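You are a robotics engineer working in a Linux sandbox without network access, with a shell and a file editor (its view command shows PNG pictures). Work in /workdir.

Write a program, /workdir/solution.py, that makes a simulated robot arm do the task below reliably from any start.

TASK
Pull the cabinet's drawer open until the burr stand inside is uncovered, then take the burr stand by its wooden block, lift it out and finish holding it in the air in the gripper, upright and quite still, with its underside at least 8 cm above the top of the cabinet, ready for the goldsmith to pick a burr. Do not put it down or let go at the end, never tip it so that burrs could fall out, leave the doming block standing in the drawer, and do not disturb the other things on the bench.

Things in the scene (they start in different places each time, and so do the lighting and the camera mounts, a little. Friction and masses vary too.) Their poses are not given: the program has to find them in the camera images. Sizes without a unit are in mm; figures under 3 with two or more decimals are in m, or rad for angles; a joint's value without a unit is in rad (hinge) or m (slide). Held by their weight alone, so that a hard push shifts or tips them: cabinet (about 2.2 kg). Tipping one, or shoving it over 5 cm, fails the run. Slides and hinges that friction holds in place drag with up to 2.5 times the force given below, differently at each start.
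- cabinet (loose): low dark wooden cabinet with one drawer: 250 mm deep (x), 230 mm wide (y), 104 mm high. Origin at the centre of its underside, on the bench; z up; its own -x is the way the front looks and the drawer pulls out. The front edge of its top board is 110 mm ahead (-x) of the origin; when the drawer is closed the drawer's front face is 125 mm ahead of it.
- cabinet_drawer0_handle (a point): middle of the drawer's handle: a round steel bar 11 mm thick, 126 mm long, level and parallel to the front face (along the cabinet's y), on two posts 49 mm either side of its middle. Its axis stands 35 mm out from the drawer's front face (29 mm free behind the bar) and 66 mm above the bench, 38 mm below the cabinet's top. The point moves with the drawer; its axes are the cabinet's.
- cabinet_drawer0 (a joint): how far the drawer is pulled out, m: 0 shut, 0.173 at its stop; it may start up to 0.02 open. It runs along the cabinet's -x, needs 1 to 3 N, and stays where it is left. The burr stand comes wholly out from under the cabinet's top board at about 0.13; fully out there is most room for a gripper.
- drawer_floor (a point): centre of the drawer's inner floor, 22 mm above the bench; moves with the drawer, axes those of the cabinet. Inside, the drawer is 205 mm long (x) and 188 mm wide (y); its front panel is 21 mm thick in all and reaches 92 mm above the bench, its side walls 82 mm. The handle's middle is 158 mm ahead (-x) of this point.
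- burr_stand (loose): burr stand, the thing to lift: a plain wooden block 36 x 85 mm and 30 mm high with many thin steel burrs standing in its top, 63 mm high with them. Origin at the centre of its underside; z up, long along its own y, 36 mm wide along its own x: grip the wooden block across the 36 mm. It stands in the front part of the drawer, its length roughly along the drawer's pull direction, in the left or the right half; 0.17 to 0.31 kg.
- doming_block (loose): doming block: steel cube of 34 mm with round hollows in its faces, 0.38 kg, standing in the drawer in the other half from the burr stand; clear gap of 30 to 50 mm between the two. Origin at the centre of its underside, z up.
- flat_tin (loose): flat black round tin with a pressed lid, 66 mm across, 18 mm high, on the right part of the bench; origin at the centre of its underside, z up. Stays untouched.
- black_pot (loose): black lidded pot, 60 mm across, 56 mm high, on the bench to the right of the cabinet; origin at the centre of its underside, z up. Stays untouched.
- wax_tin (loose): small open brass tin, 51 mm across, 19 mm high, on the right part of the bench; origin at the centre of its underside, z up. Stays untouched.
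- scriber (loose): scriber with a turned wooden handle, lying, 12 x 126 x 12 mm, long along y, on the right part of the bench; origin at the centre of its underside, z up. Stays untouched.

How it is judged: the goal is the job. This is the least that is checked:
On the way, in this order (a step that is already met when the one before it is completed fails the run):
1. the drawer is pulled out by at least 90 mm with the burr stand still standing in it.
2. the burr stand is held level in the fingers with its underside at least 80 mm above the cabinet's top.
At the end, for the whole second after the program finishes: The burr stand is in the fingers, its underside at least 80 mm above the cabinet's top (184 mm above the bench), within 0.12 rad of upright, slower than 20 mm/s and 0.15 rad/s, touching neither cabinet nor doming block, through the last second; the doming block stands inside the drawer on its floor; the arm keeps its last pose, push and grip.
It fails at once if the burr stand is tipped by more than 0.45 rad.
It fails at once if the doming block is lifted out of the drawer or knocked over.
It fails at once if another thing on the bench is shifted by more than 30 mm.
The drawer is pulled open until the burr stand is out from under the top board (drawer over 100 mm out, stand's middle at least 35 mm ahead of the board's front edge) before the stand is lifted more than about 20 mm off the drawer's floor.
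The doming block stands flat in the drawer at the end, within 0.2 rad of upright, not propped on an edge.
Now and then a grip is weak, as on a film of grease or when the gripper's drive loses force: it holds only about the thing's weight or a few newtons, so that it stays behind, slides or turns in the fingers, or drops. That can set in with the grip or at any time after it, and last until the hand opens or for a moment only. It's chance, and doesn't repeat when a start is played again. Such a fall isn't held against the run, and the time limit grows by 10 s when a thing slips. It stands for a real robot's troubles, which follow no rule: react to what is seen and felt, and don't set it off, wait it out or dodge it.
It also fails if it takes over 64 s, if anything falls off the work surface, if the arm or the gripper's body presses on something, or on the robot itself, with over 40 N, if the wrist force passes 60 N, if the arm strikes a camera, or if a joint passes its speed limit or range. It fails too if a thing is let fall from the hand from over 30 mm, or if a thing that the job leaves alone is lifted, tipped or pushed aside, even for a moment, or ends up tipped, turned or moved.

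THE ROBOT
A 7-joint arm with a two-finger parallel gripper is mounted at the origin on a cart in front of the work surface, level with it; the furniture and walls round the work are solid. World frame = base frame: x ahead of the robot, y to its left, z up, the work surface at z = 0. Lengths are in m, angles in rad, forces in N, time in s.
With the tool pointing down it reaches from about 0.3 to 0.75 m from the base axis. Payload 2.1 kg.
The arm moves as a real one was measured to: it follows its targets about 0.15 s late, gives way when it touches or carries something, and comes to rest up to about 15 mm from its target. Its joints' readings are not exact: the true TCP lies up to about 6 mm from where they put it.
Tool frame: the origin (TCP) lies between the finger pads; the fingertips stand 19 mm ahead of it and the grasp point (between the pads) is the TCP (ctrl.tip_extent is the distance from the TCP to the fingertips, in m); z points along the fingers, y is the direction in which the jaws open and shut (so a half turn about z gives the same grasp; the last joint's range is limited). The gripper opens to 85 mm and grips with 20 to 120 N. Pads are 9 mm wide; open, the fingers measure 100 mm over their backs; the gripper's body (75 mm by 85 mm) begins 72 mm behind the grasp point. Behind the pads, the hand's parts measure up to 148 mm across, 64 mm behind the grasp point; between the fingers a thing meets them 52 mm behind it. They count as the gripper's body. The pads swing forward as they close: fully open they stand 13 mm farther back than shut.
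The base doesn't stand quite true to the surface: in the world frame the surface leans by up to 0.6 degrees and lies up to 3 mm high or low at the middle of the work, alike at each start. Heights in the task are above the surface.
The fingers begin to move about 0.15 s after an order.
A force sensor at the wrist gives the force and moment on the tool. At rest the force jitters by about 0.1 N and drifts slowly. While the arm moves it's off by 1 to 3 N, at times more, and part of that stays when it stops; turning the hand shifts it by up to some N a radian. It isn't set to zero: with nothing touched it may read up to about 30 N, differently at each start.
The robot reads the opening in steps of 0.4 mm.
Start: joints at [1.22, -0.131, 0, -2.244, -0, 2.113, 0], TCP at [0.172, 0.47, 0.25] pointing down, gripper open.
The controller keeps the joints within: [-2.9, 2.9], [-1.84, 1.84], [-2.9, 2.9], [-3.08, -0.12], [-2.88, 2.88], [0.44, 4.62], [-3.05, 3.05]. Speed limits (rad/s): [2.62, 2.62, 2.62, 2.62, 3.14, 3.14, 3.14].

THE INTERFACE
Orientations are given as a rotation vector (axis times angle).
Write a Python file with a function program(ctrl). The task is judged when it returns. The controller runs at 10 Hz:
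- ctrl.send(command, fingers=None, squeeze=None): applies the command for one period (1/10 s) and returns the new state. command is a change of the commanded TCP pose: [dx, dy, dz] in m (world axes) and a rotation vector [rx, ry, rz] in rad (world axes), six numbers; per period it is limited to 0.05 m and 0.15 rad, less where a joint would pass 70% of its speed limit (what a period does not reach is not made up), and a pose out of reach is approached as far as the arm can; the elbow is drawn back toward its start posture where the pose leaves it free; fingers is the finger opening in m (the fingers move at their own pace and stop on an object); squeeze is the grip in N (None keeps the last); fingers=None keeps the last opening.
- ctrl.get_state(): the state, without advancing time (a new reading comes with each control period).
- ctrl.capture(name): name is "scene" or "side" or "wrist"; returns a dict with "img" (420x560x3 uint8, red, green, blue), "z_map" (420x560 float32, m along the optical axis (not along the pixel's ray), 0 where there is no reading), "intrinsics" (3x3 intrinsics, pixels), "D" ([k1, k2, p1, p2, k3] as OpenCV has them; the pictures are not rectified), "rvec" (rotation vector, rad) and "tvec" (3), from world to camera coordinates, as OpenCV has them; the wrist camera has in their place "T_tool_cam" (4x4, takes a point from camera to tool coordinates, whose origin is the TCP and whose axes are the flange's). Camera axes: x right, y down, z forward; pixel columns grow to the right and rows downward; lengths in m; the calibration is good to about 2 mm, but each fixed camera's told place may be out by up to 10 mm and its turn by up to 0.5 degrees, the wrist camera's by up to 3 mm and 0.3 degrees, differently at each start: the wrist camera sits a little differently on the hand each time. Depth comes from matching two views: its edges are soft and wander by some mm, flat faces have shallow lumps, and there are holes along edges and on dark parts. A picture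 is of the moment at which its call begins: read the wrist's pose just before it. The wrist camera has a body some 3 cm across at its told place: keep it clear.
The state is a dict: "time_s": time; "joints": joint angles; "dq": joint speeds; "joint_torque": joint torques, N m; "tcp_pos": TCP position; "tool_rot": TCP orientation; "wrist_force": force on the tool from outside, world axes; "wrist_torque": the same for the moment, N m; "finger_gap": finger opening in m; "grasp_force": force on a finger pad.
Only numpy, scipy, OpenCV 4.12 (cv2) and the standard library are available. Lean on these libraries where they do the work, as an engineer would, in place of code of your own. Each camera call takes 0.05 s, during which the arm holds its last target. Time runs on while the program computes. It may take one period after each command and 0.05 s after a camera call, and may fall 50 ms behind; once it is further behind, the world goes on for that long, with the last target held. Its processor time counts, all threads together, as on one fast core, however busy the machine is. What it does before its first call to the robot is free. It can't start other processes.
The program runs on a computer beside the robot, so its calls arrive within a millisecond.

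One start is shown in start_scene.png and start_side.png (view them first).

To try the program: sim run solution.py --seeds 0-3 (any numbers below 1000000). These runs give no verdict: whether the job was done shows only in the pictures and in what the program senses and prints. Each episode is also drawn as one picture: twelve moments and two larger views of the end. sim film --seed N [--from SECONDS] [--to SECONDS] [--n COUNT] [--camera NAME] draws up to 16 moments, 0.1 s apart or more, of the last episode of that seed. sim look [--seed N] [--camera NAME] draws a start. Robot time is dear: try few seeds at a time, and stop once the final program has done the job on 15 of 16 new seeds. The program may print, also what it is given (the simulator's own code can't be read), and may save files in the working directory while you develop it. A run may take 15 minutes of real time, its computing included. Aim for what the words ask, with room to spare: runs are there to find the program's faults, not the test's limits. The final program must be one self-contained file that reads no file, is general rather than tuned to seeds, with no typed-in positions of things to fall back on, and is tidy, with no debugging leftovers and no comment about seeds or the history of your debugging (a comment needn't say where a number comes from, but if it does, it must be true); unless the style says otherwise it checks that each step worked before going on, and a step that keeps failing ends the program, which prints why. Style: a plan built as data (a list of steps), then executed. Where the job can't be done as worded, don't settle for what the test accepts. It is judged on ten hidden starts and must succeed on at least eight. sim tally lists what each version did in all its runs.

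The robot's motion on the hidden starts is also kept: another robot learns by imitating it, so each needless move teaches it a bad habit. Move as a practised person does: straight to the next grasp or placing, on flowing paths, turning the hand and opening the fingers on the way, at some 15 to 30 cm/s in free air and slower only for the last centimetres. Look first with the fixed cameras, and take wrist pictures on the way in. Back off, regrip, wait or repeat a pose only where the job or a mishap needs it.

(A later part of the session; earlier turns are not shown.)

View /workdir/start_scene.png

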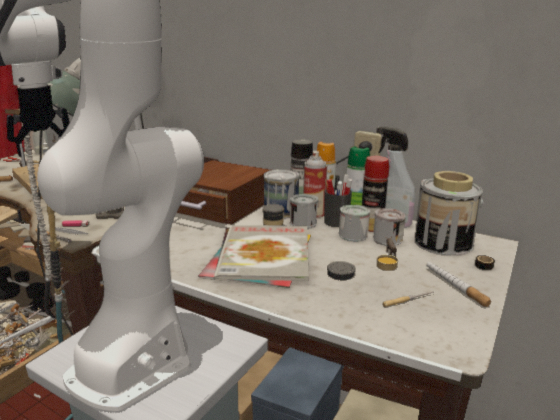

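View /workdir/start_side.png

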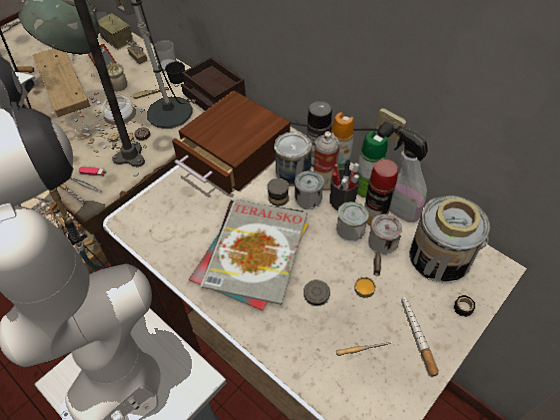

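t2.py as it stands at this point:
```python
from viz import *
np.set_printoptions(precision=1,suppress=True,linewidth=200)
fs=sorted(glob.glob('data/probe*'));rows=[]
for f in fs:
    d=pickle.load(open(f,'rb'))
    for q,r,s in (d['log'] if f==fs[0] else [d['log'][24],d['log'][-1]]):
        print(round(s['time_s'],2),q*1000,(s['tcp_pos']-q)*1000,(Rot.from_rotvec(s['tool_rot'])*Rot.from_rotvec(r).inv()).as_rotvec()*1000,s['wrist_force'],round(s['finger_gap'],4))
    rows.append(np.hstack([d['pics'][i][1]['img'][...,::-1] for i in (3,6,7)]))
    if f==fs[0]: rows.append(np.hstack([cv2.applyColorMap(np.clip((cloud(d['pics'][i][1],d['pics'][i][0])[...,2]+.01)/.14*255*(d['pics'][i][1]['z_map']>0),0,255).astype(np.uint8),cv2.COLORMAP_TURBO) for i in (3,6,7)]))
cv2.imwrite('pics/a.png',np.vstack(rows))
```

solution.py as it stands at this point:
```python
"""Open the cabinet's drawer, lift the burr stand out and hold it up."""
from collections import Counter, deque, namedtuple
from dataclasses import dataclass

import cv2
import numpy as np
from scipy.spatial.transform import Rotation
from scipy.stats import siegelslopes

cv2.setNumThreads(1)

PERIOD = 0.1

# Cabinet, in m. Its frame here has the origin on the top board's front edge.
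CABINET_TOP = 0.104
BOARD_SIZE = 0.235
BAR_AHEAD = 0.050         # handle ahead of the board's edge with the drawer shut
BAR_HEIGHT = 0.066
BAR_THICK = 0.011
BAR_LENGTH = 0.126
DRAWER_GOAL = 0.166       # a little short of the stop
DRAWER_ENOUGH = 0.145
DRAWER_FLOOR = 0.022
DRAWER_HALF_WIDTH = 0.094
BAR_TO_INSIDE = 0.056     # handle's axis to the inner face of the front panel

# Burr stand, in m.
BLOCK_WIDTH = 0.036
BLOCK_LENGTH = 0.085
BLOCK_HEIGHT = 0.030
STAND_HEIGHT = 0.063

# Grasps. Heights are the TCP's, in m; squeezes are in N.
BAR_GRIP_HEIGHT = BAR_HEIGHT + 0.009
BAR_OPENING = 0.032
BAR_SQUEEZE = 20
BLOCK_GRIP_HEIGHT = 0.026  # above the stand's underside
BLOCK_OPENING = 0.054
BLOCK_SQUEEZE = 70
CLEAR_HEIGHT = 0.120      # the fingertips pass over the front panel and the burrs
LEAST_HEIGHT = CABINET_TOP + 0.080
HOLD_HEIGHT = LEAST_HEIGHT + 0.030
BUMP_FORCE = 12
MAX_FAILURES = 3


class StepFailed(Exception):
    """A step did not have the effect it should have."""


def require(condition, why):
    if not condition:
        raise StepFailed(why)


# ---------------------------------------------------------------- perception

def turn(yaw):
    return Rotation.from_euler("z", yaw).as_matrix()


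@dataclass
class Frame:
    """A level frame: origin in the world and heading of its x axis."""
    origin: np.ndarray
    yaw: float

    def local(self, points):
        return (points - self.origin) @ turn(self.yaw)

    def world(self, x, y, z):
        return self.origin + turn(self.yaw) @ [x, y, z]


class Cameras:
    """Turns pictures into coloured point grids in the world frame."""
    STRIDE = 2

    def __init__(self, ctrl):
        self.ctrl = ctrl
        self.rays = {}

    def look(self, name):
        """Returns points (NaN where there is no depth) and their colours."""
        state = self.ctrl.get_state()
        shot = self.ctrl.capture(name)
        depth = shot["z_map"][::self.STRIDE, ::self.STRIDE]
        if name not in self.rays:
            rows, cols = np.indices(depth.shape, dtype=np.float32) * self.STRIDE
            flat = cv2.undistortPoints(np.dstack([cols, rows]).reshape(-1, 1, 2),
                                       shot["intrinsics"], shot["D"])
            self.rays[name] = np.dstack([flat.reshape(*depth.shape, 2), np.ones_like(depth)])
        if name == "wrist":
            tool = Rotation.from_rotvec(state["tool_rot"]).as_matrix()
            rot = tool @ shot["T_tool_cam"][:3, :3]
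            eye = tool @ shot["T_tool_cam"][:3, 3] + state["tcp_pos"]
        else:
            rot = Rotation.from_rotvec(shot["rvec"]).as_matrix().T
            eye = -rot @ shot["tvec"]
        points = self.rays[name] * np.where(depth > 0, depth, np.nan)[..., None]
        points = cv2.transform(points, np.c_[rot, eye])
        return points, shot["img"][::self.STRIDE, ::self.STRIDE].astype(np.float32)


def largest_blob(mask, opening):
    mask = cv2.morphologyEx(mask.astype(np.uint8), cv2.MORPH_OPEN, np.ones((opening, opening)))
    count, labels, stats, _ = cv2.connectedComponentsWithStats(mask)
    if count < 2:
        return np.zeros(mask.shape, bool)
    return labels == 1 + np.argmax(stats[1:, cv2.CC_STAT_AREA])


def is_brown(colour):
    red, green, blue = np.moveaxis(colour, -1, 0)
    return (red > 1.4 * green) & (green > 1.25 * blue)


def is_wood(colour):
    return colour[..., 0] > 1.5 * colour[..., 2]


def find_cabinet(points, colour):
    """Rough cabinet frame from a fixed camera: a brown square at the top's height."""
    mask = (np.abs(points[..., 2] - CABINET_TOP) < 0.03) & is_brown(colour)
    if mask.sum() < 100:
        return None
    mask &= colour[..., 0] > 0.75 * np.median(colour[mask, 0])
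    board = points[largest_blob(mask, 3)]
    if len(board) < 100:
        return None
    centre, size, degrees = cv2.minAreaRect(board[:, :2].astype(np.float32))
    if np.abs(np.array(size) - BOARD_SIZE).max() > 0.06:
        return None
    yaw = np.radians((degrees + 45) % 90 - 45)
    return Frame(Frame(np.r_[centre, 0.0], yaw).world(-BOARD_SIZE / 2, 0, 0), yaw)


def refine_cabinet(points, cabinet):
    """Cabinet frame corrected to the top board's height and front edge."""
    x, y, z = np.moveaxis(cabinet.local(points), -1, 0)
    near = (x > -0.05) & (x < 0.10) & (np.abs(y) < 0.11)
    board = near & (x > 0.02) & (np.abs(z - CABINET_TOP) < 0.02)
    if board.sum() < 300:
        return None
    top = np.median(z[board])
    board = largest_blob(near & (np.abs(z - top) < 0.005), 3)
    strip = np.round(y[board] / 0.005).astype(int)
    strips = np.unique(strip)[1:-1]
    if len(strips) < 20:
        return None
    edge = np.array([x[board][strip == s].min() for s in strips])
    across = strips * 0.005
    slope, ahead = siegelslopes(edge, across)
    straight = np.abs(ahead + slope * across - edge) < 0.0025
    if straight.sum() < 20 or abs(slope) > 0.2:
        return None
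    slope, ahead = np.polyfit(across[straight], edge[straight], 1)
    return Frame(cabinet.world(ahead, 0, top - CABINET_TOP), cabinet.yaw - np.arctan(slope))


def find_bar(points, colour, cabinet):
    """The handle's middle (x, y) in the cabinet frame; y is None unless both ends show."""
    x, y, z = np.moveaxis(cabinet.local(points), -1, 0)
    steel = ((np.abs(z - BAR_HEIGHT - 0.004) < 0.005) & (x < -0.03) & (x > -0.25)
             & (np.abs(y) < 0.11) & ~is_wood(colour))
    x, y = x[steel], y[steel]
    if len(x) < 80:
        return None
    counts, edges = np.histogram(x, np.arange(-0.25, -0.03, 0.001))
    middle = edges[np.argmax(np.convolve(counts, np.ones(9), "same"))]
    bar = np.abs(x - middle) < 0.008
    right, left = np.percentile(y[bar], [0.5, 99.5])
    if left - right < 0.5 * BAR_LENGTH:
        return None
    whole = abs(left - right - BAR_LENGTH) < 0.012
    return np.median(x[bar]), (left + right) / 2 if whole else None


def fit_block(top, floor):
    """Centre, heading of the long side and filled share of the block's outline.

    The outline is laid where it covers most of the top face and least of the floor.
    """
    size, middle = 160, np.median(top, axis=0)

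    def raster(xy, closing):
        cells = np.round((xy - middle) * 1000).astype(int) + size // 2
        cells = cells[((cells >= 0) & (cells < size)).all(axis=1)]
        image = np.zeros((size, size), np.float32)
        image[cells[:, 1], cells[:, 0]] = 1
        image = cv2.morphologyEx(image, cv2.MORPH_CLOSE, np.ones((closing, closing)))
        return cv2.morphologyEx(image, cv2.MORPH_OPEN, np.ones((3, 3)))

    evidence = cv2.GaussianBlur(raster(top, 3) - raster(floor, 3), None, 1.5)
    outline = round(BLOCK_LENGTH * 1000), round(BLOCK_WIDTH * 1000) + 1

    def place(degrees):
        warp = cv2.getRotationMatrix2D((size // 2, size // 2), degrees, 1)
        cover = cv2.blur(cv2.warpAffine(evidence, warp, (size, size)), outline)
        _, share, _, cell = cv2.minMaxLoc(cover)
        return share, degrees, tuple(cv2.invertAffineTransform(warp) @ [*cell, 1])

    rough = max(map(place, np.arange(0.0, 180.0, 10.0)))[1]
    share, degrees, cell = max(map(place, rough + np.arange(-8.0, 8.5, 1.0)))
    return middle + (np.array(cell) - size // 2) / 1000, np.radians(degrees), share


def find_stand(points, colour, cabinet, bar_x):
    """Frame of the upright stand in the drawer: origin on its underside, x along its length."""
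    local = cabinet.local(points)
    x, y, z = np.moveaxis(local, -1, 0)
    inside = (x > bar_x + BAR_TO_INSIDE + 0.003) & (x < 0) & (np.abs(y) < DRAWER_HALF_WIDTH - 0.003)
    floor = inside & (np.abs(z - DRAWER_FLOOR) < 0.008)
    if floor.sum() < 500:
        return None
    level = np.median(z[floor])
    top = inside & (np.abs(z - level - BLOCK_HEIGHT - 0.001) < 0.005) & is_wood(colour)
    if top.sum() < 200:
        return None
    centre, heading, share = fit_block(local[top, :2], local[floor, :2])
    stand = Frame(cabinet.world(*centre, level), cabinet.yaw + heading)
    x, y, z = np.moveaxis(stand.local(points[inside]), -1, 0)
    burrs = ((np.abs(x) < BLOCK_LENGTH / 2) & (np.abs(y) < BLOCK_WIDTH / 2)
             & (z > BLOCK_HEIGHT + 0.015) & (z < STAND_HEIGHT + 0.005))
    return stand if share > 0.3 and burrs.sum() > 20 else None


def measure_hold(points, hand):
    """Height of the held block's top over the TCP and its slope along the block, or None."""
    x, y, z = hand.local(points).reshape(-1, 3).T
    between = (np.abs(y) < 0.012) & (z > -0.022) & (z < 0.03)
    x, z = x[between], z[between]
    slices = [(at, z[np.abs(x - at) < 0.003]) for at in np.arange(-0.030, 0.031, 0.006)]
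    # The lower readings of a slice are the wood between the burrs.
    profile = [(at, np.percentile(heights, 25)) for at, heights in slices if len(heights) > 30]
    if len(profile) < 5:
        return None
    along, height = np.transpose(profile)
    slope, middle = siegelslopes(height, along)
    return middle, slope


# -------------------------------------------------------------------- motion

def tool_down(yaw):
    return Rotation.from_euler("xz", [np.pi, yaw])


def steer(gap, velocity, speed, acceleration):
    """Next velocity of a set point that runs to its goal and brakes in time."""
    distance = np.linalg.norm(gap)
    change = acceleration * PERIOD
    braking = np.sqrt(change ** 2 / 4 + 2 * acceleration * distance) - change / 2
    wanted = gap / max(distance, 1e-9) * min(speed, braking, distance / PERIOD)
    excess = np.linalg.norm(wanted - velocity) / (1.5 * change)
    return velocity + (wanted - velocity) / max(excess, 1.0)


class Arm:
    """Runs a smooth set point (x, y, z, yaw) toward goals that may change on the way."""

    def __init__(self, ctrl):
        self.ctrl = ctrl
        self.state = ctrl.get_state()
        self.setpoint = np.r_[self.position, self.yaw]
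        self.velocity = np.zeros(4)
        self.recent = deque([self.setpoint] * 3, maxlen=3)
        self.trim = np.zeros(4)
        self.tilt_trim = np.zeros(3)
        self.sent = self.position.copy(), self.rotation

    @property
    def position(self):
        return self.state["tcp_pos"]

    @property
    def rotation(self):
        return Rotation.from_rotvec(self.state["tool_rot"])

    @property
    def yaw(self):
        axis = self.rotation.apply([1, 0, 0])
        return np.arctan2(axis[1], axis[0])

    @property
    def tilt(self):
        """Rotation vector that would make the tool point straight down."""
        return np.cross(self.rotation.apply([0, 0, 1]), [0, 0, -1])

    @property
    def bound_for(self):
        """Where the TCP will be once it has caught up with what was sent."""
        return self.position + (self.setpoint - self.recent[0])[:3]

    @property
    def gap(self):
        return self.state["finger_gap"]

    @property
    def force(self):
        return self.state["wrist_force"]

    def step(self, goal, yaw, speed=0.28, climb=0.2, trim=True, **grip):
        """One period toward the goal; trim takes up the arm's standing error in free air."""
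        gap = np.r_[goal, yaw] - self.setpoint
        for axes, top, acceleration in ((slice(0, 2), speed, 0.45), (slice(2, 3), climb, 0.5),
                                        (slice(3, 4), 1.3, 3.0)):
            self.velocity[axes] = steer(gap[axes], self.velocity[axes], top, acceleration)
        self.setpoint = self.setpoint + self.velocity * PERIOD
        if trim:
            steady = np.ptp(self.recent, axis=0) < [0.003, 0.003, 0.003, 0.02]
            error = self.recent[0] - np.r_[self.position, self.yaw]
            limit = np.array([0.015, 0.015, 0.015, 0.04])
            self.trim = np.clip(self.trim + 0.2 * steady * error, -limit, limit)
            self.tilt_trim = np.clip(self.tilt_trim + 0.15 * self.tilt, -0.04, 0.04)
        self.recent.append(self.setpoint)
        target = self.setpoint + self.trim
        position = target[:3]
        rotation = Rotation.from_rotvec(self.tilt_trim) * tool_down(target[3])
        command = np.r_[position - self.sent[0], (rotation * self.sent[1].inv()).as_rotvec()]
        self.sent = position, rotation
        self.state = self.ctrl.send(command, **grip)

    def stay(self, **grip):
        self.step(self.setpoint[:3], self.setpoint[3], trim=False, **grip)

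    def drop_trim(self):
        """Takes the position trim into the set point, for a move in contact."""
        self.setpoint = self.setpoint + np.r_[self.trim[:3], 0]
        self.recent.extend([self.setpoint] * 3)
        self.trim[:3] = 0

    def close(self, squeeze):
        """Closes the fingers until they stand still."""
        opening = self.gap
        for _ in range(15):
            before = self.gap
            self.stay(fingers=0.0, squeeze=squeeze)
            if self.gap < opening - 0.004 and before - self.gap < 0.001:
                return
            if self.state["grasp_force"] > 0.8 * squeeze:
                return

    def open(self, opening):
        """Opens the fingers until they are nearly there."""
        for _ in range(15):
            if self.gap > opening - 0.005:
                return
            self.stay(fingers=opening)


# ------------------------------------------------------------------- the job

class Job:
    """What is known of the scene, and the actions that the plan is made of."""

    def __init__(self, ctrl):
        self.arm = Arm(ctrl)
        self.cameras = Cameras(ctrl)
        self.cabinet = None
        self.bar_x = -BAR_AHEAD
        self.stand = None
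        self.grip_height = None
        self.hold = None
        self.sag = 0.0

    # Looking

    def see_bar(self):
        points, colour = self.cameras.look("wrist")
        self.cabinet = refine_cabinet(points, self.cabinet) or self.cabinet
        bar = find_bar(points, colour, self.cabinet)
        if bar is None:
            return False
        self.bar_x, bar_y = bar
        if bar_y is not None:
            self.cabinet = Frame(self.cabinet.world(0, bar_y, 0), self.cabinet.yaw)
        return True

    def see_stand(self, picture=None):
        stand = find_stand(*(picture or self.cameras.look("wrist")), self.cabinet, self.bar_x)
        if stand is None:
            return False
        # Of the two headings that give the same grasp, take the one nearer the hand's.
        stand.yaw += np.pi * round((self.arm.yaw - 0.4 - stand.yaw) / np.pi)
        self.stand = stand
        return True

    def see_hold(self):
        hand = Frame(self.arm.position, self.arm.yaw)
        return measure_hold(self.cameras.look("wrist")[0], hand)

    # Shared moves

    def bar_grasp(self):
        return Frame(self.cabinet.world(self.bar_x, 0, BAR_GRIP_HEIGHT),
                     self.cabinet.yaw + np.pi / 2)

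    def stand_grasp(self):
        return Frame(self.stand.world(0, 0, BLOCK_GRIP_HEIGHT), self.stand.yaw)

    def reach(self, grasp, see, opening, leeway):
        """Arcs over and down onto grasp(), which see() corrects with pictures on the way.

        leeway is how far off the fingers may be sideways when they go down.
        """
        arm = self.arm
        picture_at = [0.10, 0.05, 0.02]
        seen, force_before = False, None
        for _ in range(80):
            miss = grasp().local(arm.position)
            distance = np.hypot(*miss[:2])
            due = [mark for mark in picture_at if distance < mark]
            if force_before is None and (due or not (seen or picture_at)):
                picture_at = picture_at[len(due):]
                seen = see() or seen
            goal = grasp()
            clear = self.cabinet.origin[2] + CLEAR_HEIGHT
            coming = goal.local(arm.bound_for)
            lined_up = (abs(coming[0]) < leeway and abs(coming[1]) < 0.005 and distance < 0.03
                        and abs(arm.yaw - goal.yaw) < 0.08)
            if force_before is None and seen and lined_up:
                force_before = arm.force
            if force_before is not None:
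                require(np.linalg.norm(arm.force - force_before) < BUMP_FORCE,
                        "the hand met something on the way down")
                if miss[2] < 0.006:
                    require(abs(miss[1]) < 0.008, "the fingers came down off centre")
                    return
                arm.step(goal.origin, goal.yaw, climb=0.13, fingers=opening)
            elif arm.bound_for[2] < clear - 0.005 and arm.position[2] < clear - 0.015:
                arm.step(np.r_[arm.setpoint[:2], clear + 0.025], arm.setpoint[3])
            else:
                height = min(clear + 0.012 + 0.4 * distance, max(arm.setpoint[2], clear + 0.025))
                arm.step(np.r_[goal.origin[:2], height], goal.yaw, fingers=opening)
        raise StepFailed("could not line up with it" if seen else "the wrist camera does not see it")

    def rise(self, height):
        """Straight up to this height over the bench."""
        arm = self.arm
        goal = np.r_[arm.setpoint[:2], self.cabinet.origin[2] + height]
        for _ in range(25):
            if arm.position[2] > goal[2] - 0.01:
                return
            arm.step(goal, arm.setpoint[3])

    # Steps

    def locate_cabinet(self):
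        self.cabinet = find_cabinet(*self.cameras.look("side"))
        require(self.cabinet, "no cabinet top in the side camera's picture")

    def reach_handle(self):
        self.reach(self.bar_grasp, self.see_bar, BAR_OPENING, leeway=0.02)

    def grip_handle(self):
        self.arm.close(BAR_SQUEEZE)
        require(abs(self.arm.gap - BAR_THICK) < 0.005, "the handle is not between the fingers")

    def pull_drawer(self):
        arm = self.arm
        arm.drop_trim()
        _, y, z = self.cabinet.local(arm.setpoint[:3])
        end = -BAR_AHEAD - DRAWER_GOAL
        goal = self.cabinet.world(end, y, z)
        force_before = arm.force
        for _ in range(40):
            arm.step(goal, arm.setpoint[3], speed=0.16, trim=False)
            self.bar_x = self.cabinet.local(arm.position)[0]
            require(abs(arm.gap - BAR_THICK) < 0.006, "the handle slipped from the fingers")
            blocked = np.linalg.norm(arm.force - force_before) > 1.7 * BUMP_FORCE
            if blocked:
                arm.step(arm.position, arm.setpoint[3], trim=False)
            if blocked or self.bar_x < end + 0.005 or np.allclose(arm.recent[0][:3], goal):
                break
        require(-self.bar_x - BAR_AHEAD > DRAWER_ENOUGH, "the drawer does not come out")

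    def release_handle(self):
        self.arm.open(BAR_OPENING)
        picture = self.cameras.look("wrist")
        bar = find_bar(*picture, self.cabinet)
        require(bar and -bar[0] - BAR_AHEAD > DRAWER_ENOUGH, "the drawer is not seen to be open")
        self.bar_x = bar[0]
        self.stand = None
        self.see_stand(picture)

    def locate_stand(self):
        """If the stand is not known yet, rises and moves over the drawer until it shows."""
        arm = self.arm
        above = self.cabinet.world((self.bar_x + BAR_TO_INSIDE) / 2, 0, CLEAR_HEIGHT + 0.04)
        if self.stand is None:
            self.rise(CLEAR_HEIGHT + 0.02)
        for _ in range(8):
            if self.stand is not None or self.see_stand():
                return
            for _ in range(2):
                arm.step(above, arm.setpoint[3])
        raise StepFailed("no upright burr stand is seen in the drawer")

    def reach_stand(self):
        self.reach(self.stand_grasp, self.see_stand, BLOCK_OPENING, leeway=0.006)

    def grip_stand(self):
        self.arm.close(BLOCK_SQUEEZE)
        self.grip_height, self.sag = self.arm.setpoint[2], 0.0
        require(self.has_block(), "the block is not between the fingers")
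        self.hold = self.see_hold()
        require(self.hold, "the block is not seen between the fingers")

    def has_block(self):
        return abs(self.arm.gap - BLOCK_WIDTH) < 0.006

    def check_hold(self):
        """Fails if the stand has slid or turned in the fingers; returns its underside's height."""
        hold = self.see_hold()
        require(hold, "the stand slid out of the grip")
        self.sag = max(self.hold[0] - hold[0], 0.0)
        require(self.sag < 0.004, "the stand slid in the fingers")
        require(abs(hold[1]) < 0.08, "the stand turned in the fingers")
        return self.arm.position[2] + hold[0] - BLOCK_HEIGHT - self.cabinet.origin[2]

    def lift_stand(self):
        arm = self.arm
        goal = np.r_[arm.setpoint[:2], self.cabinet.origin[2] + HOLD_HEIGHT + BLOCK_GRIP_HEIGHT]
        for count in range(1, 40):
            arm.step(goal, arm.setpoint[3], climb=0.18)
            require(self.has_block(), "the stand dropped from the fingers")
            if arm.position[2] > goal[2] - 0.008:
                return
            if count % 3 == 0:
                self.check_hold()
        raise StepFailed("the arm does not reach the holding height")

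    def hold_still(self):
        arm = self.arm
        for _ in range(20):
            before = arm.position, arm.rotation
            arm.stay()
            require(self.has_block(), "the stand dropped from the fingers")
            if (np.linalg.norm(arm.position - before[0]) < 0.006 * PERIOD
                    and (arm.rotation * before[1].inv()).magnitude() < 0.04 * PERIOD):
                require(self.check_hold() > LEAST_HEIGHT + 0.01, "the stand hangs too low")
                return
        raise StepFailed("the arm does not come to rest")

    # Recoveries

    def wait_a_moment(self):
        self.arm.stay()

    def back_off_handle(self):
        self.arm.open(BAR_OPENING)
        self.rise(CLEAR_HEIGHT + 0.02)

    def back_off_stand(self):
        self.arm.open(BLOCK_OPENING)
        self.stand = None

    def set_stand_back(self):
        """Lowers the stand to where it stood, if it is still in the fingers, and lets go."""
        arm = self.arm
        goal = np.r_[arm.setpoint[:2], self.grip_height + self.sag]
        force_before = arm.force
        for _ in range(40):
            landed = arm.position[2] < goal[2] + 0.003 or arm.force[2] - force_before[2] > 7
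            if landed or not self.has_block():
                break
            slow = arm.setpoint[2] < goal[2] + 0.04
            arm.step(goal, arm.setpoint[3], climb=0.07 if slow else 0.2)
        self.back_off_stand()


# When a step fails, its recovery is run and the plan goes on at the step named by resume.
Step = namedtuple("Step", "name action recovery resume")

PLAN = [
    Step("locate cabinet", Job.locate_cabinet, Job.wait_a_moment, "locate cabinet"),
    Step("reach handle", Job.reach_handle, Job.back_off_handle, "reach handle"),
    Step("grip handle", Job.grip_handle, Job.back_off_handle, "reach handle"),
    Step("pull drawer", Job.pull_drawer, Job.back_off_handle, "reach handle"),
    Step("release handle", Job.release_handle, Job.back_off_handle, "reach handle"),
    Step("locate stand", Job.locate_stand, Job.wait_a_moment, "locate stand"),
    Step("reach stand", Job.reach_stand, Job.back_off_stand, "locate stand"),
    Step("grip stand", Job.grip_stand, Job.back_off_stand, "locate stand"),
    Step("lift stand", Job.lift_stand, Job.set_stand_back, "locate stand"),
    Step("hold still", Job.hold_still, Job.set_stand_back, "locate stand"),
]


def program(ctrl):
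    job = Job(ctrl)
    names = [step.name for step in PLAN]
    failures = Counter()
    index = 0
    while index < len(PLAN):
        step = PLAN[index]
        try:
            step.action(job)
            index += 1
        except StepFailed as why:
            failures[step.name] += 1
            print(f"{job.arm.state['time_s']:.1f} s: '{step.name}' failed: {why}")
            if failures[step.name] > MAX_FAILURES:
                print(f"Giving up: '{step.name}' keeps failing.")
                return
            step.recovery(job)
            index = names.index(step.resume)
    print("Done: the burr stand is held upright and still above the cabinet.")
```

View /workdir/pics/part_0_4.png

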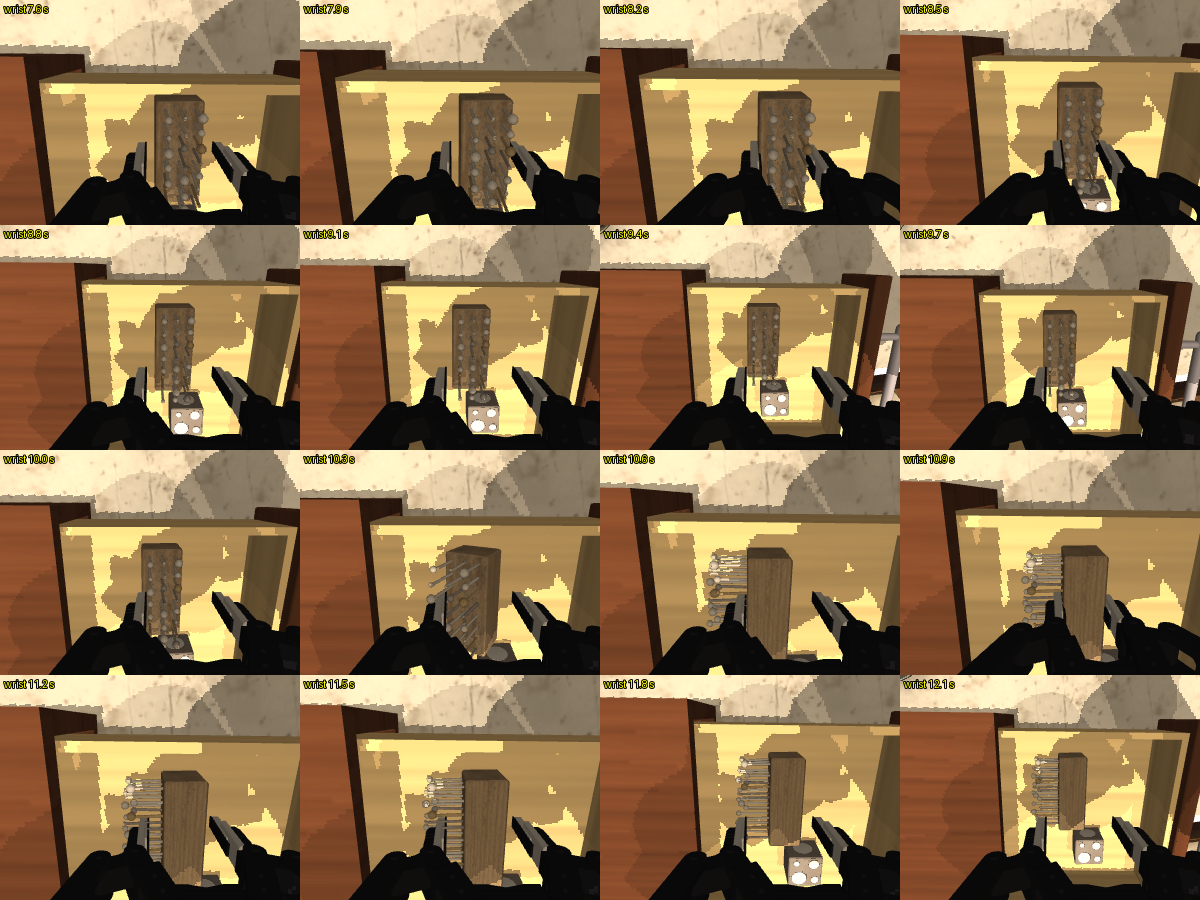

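```bash
cd /workdir; rm data/run_1799219543*; cat > ident.py <<'E'
import pickle,glob,numpy as np,cv2
from scipy.spatial.transform import Rotation as Rot
np.set_printoptions(precision=3,suppress=True,linewidth=200)
DH=[(0,.333,0),(0,0,-1),(0,.316,1),(.0825,0,1),(-.0825,.384,-1),(0,0,1),(.088,0,1)]
def fk(q):
    T=np.eye(4);ax=[];o=[]
    for (a,d,al),t in zip(DH,q):
        al*=np.pi/2;ca,sa,c,s=np.cos(al),np.sin(al),np.cos(t),np.sin(t)
        T=T@np.array([[c,-s,0,a],[s*ca,c*ca,-sa,-d*sa],[s*sa,c*sa,ca,d*ca],[0,0,0,1]]);ax.append(T[:3,2]);o.append(T[:3,3])
    return T,np.array(ax),np.array(o)
def jac(q,p):
    T,ax,o=fk(q);return np.r_[np.cross(ax,p-o).T,ax.T]
runs=[]
for f in sorted(glob.glob('old/run*')+glob.glob('data/run*')):
    d=pickle.load(open(f,'rb'));s0=d['pics'][0][1];p=s0['tcp_pos'].copy();R=Rot.from_rotvec(s0['tool_rot']);L=[]
    for c,fi,sq,s in d['log']:
        p=p+c[:3];R=Rot.from_rotvec(c[3:])*R
        e=np.r_[p-s['tcp_pos'],(R*Rot.from_rotvec(s['tool_rot']).inv()).as_rotvec()];J=jac(s['joints'],s['tcp_pos'])
        J=J.copy();eq=np.linalg.pinv(J)@e
        L.append(np.r_[s['time_s'],s['joints'],s['dq'],eq,s['grasp_force']])
    runs.append(np.array(L))
    T=fk(s['joints'])[0];print(T[:3,:3].T@(s['tcp_pos']-T[:3,3]))
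pickle.dump(runs,open('runs.pkl','wb'))
A=np.vstack(runs);m=np.r_[0,np.diff(A[:,0])]<.11
im=np.full((1400,1500,3),255,np.uint8);r=runs[-1]
for j in range(7):
    v=A[:,8+j];e=A[:,15+j];k=m&(abs(v)>.02)
    acc=np.r_[0,np.diff(v)]/.1
    X=np.c_[v,np.sign(v),acc][k];w=np.linalg.lstsq(X,e[k],rcond=None)[0];print(j+1,w,np.std(X@w-e[k]).round(4))
    y0=100+200*j;cv2.line(im,(0,y0),(1500,y0),(200,200,200))
    for val,col in((r[:,8+j]*150,(0,160,0)),((r[:,15+j]-.12*r[:,8+j])*2000,(0,0,255))):
        cv2.polylines(im,[np.c_[r[:,0]*150,y0-val].astype(np.int32)],False,col,2)
cv2.imwrite('pics/a.png',im)
E
python3 ident.py
```

View /workdir/pics/a.png

```text
[ 0.    -0.     0.279]
[ 0.    -0.     0.279]
[-0.    -0.     0.279]
[-0.    -0.     0.279]
[-0.    -0.     0.279]
1 [0.09  0.007 0.008] 0.0066
2 [0.15  0.019 0.021] 0.0114
3 [ 0.159 -0.002  0.005] 0.0063
4 [0.21  0.013 0.015] 0.014
5 [ 0.258  0.011 -0.004] 0.0103
6 [0.151 0.024 0.009] 0.0174
7 [0.168 0.021 0.012] 0.012
```

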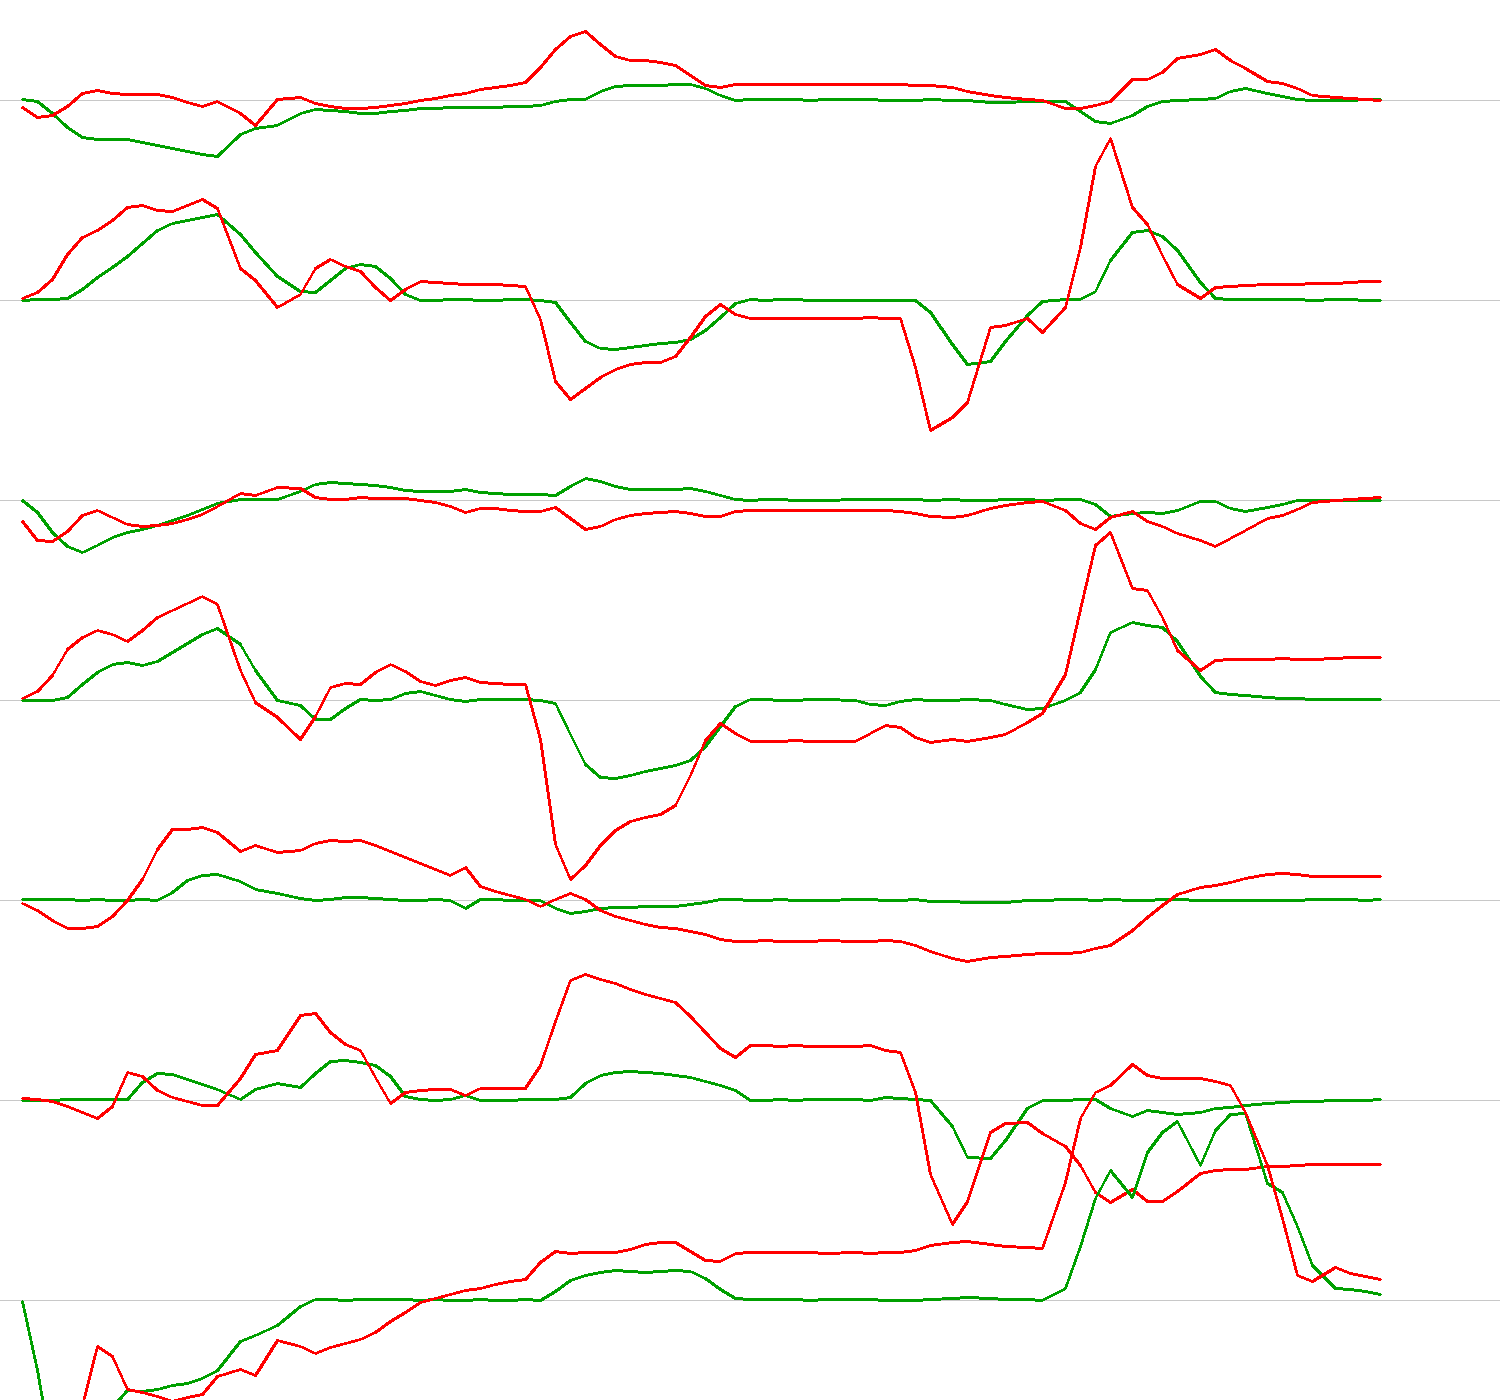

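```bash
cd /workdir; cat > fit.py <<'E'
import pickle,numpy as np
from scipy.optimize import least_squares
from scipy.spatial.transform import Rotation as Rot
exec(open('ident.py').read().split('runs=[]')[0])
def pose(q):
    T=fk(q)[0];return T[:3,3]+.279*T[:3,2],T[:3,:3]
runs=[]
for f in sorted(glob.glob('old/run*')+glob.glob('data/run*')+glob.glob('data/probe*')):
    d=pickle.load(open(f,'rb'))
    if 'probe' in f: L=[(q,Rot.from_rotvec(r),s) for q,r,s in d['log']]
    else:
        s0=d['pics'][0][1];p=s0['tcp_pos'].copy();R=Rot.from_rotvec(s0['tool_rot']);L=[]
        for c,fi,sq,s in d['log']:
            p=p+c[:3];R=Rot.from_rotvec(c[3:])*R;L.append((p,R,s))
    o=[]
    for p,R,s in L:
        q=s['joints'].copy();off=Rot.from_matrix(pose(q)[1]).inv()*Rot.from_rotvec(s['tool_rot'])
        for _ in range(4):
            pp,RR=pose(q);q=q+np.linalg.pinv(jac(q,pp))@np.r_[p-pp,(R*(Rot.from_matrix(RR)*off).inv()).as_rotvec()]
        o.append(np.r_[s['time_s'],s['joints'],q])
    runs.append(np.array(o))
print(off.as_rotvec())
def simj(par,r):
    tau,T,d=par;t=r[:,0];h=.005;ts=np.arange(t[0]-.1,t[-1]+h,h)
    kt=np.c_[t-.1,t].ravel();qc=r[:,8:15];kq=np.stack([np.r_[r[:1,1:8],qc[:-1]],qc],1).reshape(-1,7)
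    C=np.stack([np.interp(ts-tau[j],kt,kq[:,j]) for j in range(7)],1);q=r[0,1:8].copy();Q=[]
    for c in C:
        e=c-q;q=q+h/T*(e-np.clip(e,-d,d));Q.append(q)
    Q=np.array(Q);return np.stack([np.interp(t,ts,Q[:,j]) for j in range(7)],1)
def res(x): return np.concatenate([(simj(x.reshape(3,7),r)-r[:,1:8]).ravel() for r in runs])
s=least_squares(res,np.r_[[.06]*7,[.08]*7,[.012]*7],bounds=(np.r_[[0]*7,[.01]*7,[0]*7],1),diff_step=.02,max_nfev=12,loss='soft_l1',f_scale=.003)
print(s.x.reshape(3,7).round(4).tolist(),res(s.x).reshape(-1,7).std(0)*1000)
E
python3 fit.py
```

```text
[ 0. -0.  0.]
[[0.0001, 0.1778, 0.0538, 0.1001, 0.0832, 0.1218, 0.0861], [0.0977, 0.03, 0.1085, 0.1194, 0.079, 0.0721, 0.0871], [0.0062, 0.0087, 0.0, 0.0146, 0.0262, 0.0169, 0.0253]] [ 6.764  5.799  4.949  7.59   4.672 12.509  7.124]
```

```bash
cd /workdir; python3 - <<'E'
s=open('solution.py').read()
s=s.replace('''PERIOD = 0.1
''','''PERIOD = 0.1

# Arm: modified Denavit-Hartenberg rows (a, d, alpha), and how far friction keeps each joint
# behind its target, in rad.
LINKS = [(0, 0.333, 0), (0, 0, -np.pi / 2), (0, 0.316, np.pi / 2), (0.0825, 0, np.pi / 2),
         (-0.0825, 0.384, -np.pi / 2), (0, 0, np.pi / 2), (0.088, 0, np.pi / 2)]
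JOINT_SLACK = np.array([0.005, 0.008, 0.003, 0.015, 0.015, 0.022, 0.020])
TUNE = dict(ff=1, gain=.2, tilt=.15, rate=3)
''')
s=s.replace('''def steer(''','''def jacobian(joints, tcp):
    """TCP velocity (linear, then angular) per joint velocity."""
    rot, origin, axes, levers = np.eye(3), np.zeros(3), [], []
    for (a, d, alpha), angle in zip(LINKS, joints):
        origin = origin + a * rot[:, 0]
        rot = rot @ Rotation.from_euler("XZ", [alpha, angle]).as_matrix()
        origin = origin + d * rot[:, 2]
        axes.append(rot[:, 2])
        levers.append(tcp - origin)
    return np.c_[np.cross(axes, levers), axes].T


def steer(''')
s=s.replace("        self.tilt_trim = np.zeros(3)\n","        self.tilt_trim = np.zeros(3)\n        self.slack = np.zeros(7)\n")
s=s.replace("self.trim + 0.2 * steady","self.trim + TUNE['gain'] * steady").replace("+ 0.15 * self.tilt","+ TUNE['tilt'] * self.tilt")
s=s.replace('''        position = target[:3]
        rotation = Rotation.from_rotvec(self.tilt_trim) * tool_down(target[3])
''','''        lead = self.friction_lead()
        position = target[:3] + lead[:3]
        rotation = Rotation.from_rotvec(self.tilt_trim + lead[3:]) * tool_down(target[3])
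''')
s=s.replace('''    def stay(self''','''    def friction_lead(self):
        """Pose offset that leads each joint by its slack, the way it last had to move."""
        rates = jacobian(self.state["joints"], self.position)
        travel = np.linalg.pinv(rates) @ np.r_[self.velocity[:3], 0, 0, self.velocity[3]] * PERIOD
        self.slack = np.clip(self.slack + TUNE['rate'] * travel, -JOINT_SLACK, JOINT_SLACK)
        return TUNE['ff'] * rates @ self.slack

    def stay(self''')
open('solution.py','w').write(s)
E
cp solution.py dev.py; cat >> dev.py <<'E'

def program(ctrl):
    arm=Arm(ctrl);Y=np.pi/2
    np.set_printoptions(precision=0,suppress=True,linewidth=250)
    for i in range(14): arm.step([.36,.33,.17],Y,fingers=.03)
    for i in range(8): arm.step([.36,.33,.075],Y)
    for v in [dict(ff=0,gain=.2,tilt=.15),dict(ff=0,gain=.35,tilt=0),dict(ff=1,gain=0,tilt=0),dict(ff=1,gain=.2,tilt=0),dict(ff=1,gain=.2,tilt=.1),dict(ff=1.4,gain=.2,tilt=0)]:
        TUNE.update(v);print(v);arm.trim[:]=0;arm.tilt_trim[:]=0
        def seg(g,n,name=None,**k):
            E=[]
            for i in range(n):
                arm.step(g,Y,**k);E.append(np.r_[(arm.position-g)*1000,arm.tilt[:2]*1000])
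            E=np.array(E)
            if name: print('  ',name,'x',E[:,0],'y',E[:,1],'zend',E[-1,2].round(1),'tilt',E[-1,3:])
        seg([.36,.33,.145],6,'up  ')
        seg([.48,.30,.135],9)
        seg([.48,.30,.05],11,'down',climb=.12)
        seg([.48,.30,.12],8,'up  ',climb=.18)
        seg([.48,.30,.05],9,'down',climb=.12)
        seg([.48,.30,.075],3)
        seg([.36,.33,.075],12,speed=.16)
E
sim run dev.py --seeds 6
```

```text
seed 6: ran (38.3 s)
  peaks (forces smoothed over 0.04 s; joint_speed as a share of its limit): {'wrist_N': 4.29, 'joint_speed': 0.4}
  printed:
    {'ff': 0, 'gain': 0.2, 'tilt': 0.15}
       up   x [-4.  0.  6.  8.  7.  5.] y [-2.  0.  5.  8. 10.  8.] zend -11.2 tilt [-27.   7.]
       down x [ -2.  -1.  -5.  -9. -10.  -8.  -6.  -4.  -2.  -0.   1.] y [-8. -8. -7. -7. -6. -5. -4. -3. -2. -1.  1.] zend -2.8 tilt [10. -9.]
       up   x [ 3.  4.  5.  9. 12. 11.  7.  3.] y [ 2.  3.  4.  8. 10.  9.  8.  5.] zend -0.4 tilt [-27.   5.]
       down x [ -0.  -3.  -8. -11. -11. -10.  -8.  -6.  -3.] y [ 3.  1. -2. -5. -6. -6. -5. -4. -2.] zend -2.1 tilt [  4. -10.]
    {'ff': 0, 'gain': 0.35, 'tilt': 0}
       up   x [3. 2. 4. 6. 6. 4.] y [0. 0. 2. 4. 5. 3.] zend -11.7 tilt [-11.  17.]
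       down x [ -9.  -8. -10. -12. -10.  -6.  -2.   1.   3.   5.   5.] y [-7. -6. -6. -6. -4. -2.  0.  1.  2.  2.  2.] zend -3.9 tilt [21. -4.]
       up   x [ 6.  6.  8. 10. 11.  7.  2. -4.] y [ 3.  4.  6.  8.  8.  6.  2. -2.] zend -0.2 tilt [-2. 12.]
       down x [ -8. -11. -13. -13. -11.  -7.  -2.   2.   5.] y [-5. -6. -8. -8. -7. -5. -2.  1.  3.] zend -0.7 tilt [14. -6.]
    {'ff': 1, 'gain': 0, 'tilt': 0}
       up   x [-1. -3. -2.  3.  8.  8.] y [-1. -1.  2.  7. 11. 11.] zend -1.3 tilt [-22.  14.]
       down x [ 2.  2. -2. -5. -7. -7. -7. -7. -7. -7. -6.] y [-3. -4. -6. -8. -8. -7. -6. -6. -7. -6. -6.] zend -9.1 tilt [ 16. -12.]
       up   x [-6. -5. -3. -2. -2. -3. -4. -4.] y [-6. -5. -4. -2. -1. -0. -0. -0.] zend 0.1 tilt [-2. -1.]
       down x [-5. -7. -9. -9. -9. -9. -9. -8. -8.] y [-1. -2. -3. -4. -3. -3. -3. -4. -4.] zend -9.1 tilt [ 12. -15.]
    {'ff': 1, 'gain': 0.2, 'tilt': 0}
       up   x [-3. -4. -2.  3. 10. 11.] y [4. 3. 3. 5. 8. 7.] zend -0.4 tilt [-17.  19.]
       down x [  0.   0.  -4.  -9. -10. -10.  -9.  -7.  -5.  -3.  -1.] y [-11. -11. -11.  -9.  -7.  -5.  -4.  -3.  -2.  -1.   1.] zend -10.2 tilt [ 9. -9.]
       up   x [2. 4. 6. 7. 6. 5. 4. 3.] y [2. 3. 4. 5. 6. 5. 5. 5.] zend 3.1 tilt [-3. -4.]
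       down x [ 0. -4. -7. -8. -7. -6. -5. -3. -1.] y [ 3.  0. -2. -3. -3. -3. -4. -4. -3.] zend -7.4 tilt [  9. -13.]
    {'ff': 1, 'gain': 0.2, 'tilt': 0.1}
       up   x [ 4. -0. -1.  3.  7.  7.] y [5. 2. 1. 5. 8. 7.] zend -1.6 tilt [-20.  21.]
       down x [ -2.  -2.  -6. -10. -11. -10.  -9.  -7.  -6.  -3.  -1.] y [-11. -11. -11. -10.  -7.  -5.  -4.  -3.  -2.  -1.   0.] zend -10.4 tilt [ 9. -8.]
       up   x [2. 4. 6. 7. 6. 4. 4. 2.] y [1. 2. 3. 5. 5. 6. 5. 5.] zend 2.9 tilt [-7.  1.]
       down x [ 0. -4. -7. -8. -7. -5. -4. -3. -1.] y [ 3.  0. -2. -3. -3. -3. -4. -4. -3.] zend -7.7 tilt [ 3. -3.]
    {'ff': 1.4, 'gain': 0.2, 'tilt': 0}
       up   x [ 3. -1. -3.  2.  8.  8.] y [ 6.  1. -1.  4.  9.  9.] zend 2.3 tilt [-16.  21.]
       down x [ -1.  -1.  -5. -11. -13. -12. -11.  -9.  -7.  -4.  -1.] y [-13. -12. -11. -10.  -7.  -5.  -4.  -3.  -2.  -1.   1.] zend -13.5 tilt [  6. -11.]
       up   x [2. 4. 4. 4. 3. 2. 3. 2.] y [2. 2. 3. 4. 4. 4. 4. 4.] zend 4.6 tilt [-1. -8.]
       down x [ 1. -2. -5. -5. -4. -4. -3. -3. -1.] y [ 3.  1. -1. -2. -2. -2. -2. -3. -3.] zend -10.0 tilt [ 11. -14.]
seed 6 drawn, picture: /workdir/pics/film_16_6.png
1 run
```

```bash
cd /workdir; python3 - <<'E'
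s=open('solution.py').read()
a=s.index('# Arm: modified');b=s.index('# Cabinet, in m')
s=s[:a]+"TUNE = dict(A=0, B=0, gain=.2, tilt=.15)\n\n"+s[b:]
a=s.index('def jacobian');b=s.index('def steer(')
s=s[:a]+s[b:]
a=s.index('    def friction_lead');b=s.index('    def stay(self')
s=s[:a]+'''    def friction_lead(self):
        """Offset against joint friction, which draws the TCP inward when it goes down and
        outward when it goes up."""
        self.sense = np.clip(self.sense + self.velocity[2] / 0.12, -1, 1)
        outward = np.r_[self.setpoint[:2], 0] / np.linalg.norm(self.setpoint[:2])
        return -outward * (TUNE['A'] * self.sense + TUNE['B'] * self.velocity[2])

'''+s[b:]
s=s.replace("self.slack = np.zeros(7)","self.sense = 0.0").replace("        lead = self.friction_lead()\n","").replace("lead[:3]","self.friction_lead()").replace(" + lead[3:]","")
open('solution.py','w').write(s)
d=open('dev.py').read();d=d[d.rindex('def program'):]
a=d.index('for v in [');b=d.index('\n',a)
d=d[:a]+"for v in [dict(A=0,B=0,gain=0,tilt=0),dict(A=.004,B=0,gain=0),dict(A=.003,B=.025,gain=0),dict(A=.004,B=.02,gain=.2),dict(A=.006,B=.01,gain=.2),dict(A=.005,B=.02,gain=.15,tilt=.1)]:"+d[b:]
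d=d.replace('.48,.30','.51,.33').replace('.36,.33','.37,.31').replace('[.51,.33','[.47,.36')
open('dev.py','w').write(s+'\n\n'+d)
E
sim run dev.py --seeds 6
```

```text
seed 6: ran (38.3 s)
  peaks (forces smoothed over 0.04 s; joint_speed as a share of its limit): {'wrist_N': 1.82, 'joint_speed': 0.4}
  printed:
    {'A': 0, 'B': 0, 'gain': 0, 'tilt': 0}
       up   x [1. 3. 5. 7. 8. 6.] y [-2. -1.  1.  4.  7.  7.] zend -11.7 tilt [-20.  13.]
       down x [ 2.  2. -0. -3. -4. -4. -3. -3. -3. -3. -2.] y [-2. -2. -3. -5. -6. -6. -6. -6. -5. -5. -5.] zend -0.9 tilt [24. -3.]
       up   x [-2. -1.  4.  8.  8.  7.  6.  5.] y [-4. -3.  0.  4.  5.  5.  4.  4.] zend 0.9 tilt [-11.  17.]
       down x [ 3.  1. -2. -5. -5. -5. -5. -5. -4.] y [ 3.  2. -1. -3. -4. -4. -4. -4. -3.] zend -1.4 tilt [ 14. -12.]
    {'A': 0.004, 'B': 0, 'gain': 0}
       up   x [-0. -0.  3.  4.  4.  3.] y [0. 1. 3. 5. 5. 4.] zend -10.6 tilt [-27.   6.]
       down x [-2. -2. -3. -6. -6. -6. -5. -5. -4. -4. -3.] y [ 3.  3.  2.  0. -1. -1. -0. -1. -1. -0.  0.] zend -0.4 tilt [  4. -14.]
       up   x [-2. -1.  1.  4.  4.  3.  2.  1.] y [1. 2. 4. 6. 7. 6. 5. 4.] zend 1.1 tilt [-19.   8.]
       down x [-1. -3. -5. -6. -6. -5. -5. -4. -3.] y [ 3.  1. -0. -1. -1. -1. -1. -1. -1.] zend -1.0 tilt [  5. -15.]
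    {'A': 0.003, 'B': 0.025, 'gain': 0}
       up   x [-4. -3.  0.  2.  2.  1.] y [-2. -2.  1.  2.  3.  2.] zend -10.5 tilt [-26.   8.]
       down x [-2. -1. -2. -4. -5. -4. -4. -4. -4. -3. -3.] y [3. 4. 3. 2. 1. 1. 1. 1. 1. 1. 1.] zend -0.9 tilt [  3. -18.]
       up   x [-3. -2.  0.  2.  3.  2.  1. -0.] y [2. 2. 4. 6. 6. 6. 5. 5.] zend 1.2 tilt [-21.   8.]
       down x [-1. -2. -4. -5. -5. -4. -4. -4. -4.] y [4. 3. 1. 0. 0. 0. 0. 0. 0.] zend -1.3 tilt [  3. -18.]
    {'A': 0.004, 'B': 0.02, 'gain': 0.2}
       up   x [-3. -2.  1.  3.  3.  2.] y [-2. -1.  1.  3.  3.  3.] zend -10.0 tilt [-25.   9.]
       down x [-2. -1. -2. -4. -4. -3. -2. -2. -1. -1.  0.] y [ 2.  3.  2. -0. -2. -2. -2. -2. -1. -1. -0.] zend -3.1 tilt [  1. -16.]
       up   x [ 2.  3.  5.  6.  6.  4.  1. -1.] y [ 1.  1.  3.  4.  4.  3.  1. -0.] zend -0.4 tilt [-20.   6.]
       down x [-3. -4. -5. -6. -4. -3. -1. -0.  0.] y [-2. -3. -4. -4. -3. -2. -2. -1. -0.] zend -2.4 tilt [  2. -17.]
    {'A': 0.006, 'B': 0.01, 'gain': 0.2}
       up   x [-1. -2. -2.  1.  3.  2.] y [-4. -3. -1.  3.  4.  4.] zend -12.1 tilt [-24.   8.]
       down x [-2. -1. -1. -3. -3. -2. -2. -1. -1.  0.  1.] y [ 4.  4.  3.  1. -1. -1. -1. -1. -1. -0.  0.] zend -3.0 tilt [  1. -16.]
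       up   x [ 2.  3.  5.  5.  4.  2. -1. -3.] y [ 1.  2.  3.  4.  3.  2. -0. -2.] zend -0.5 tilt [-20.   6.]
       down x [-5. -6. -6. -5. -3. -1.  0.  1.  2.] y [-3. -4. -4. -3. -2. -1. -0.  0.  1.] zend -2.6 tilt [  2. -18.]
    {'A': 0.005, 'B': 0.02, 'gain': 0.15, 'tilt': 0.1}
       up   x [-4. -4. -4.  0.  3.  3.] y [-6. -5. -2.  2.  4.  4.] zend -11.8 tilt [-27.  14.]
       down x [-1.  0.  0. -1. -2. -1. -0.  1.  1.  1.  2.] y [5. 6. 5. 3. 1. 1. 1. 1. 2. 1. 2.] zend -4.1 tilt [ 16. -18.]
       up   x [ 3.  3.  2.  2.  2.  0. -1. -2.] y [ 2.  2.  2.  2.  2.  1. -1. -1.] zend -0.1 tilt [-13.  17.]
       down x [-3. -4. -5. -4. -3. -1. -1. -0.  1.] y [-2. -3. -3. -3. -2. -2. -1. -1. -0.] zend -2.6 tilt [ 12. -12.]
seed 6 drawn, picture: /workdir/pics/film_17_6.png
1 run
```

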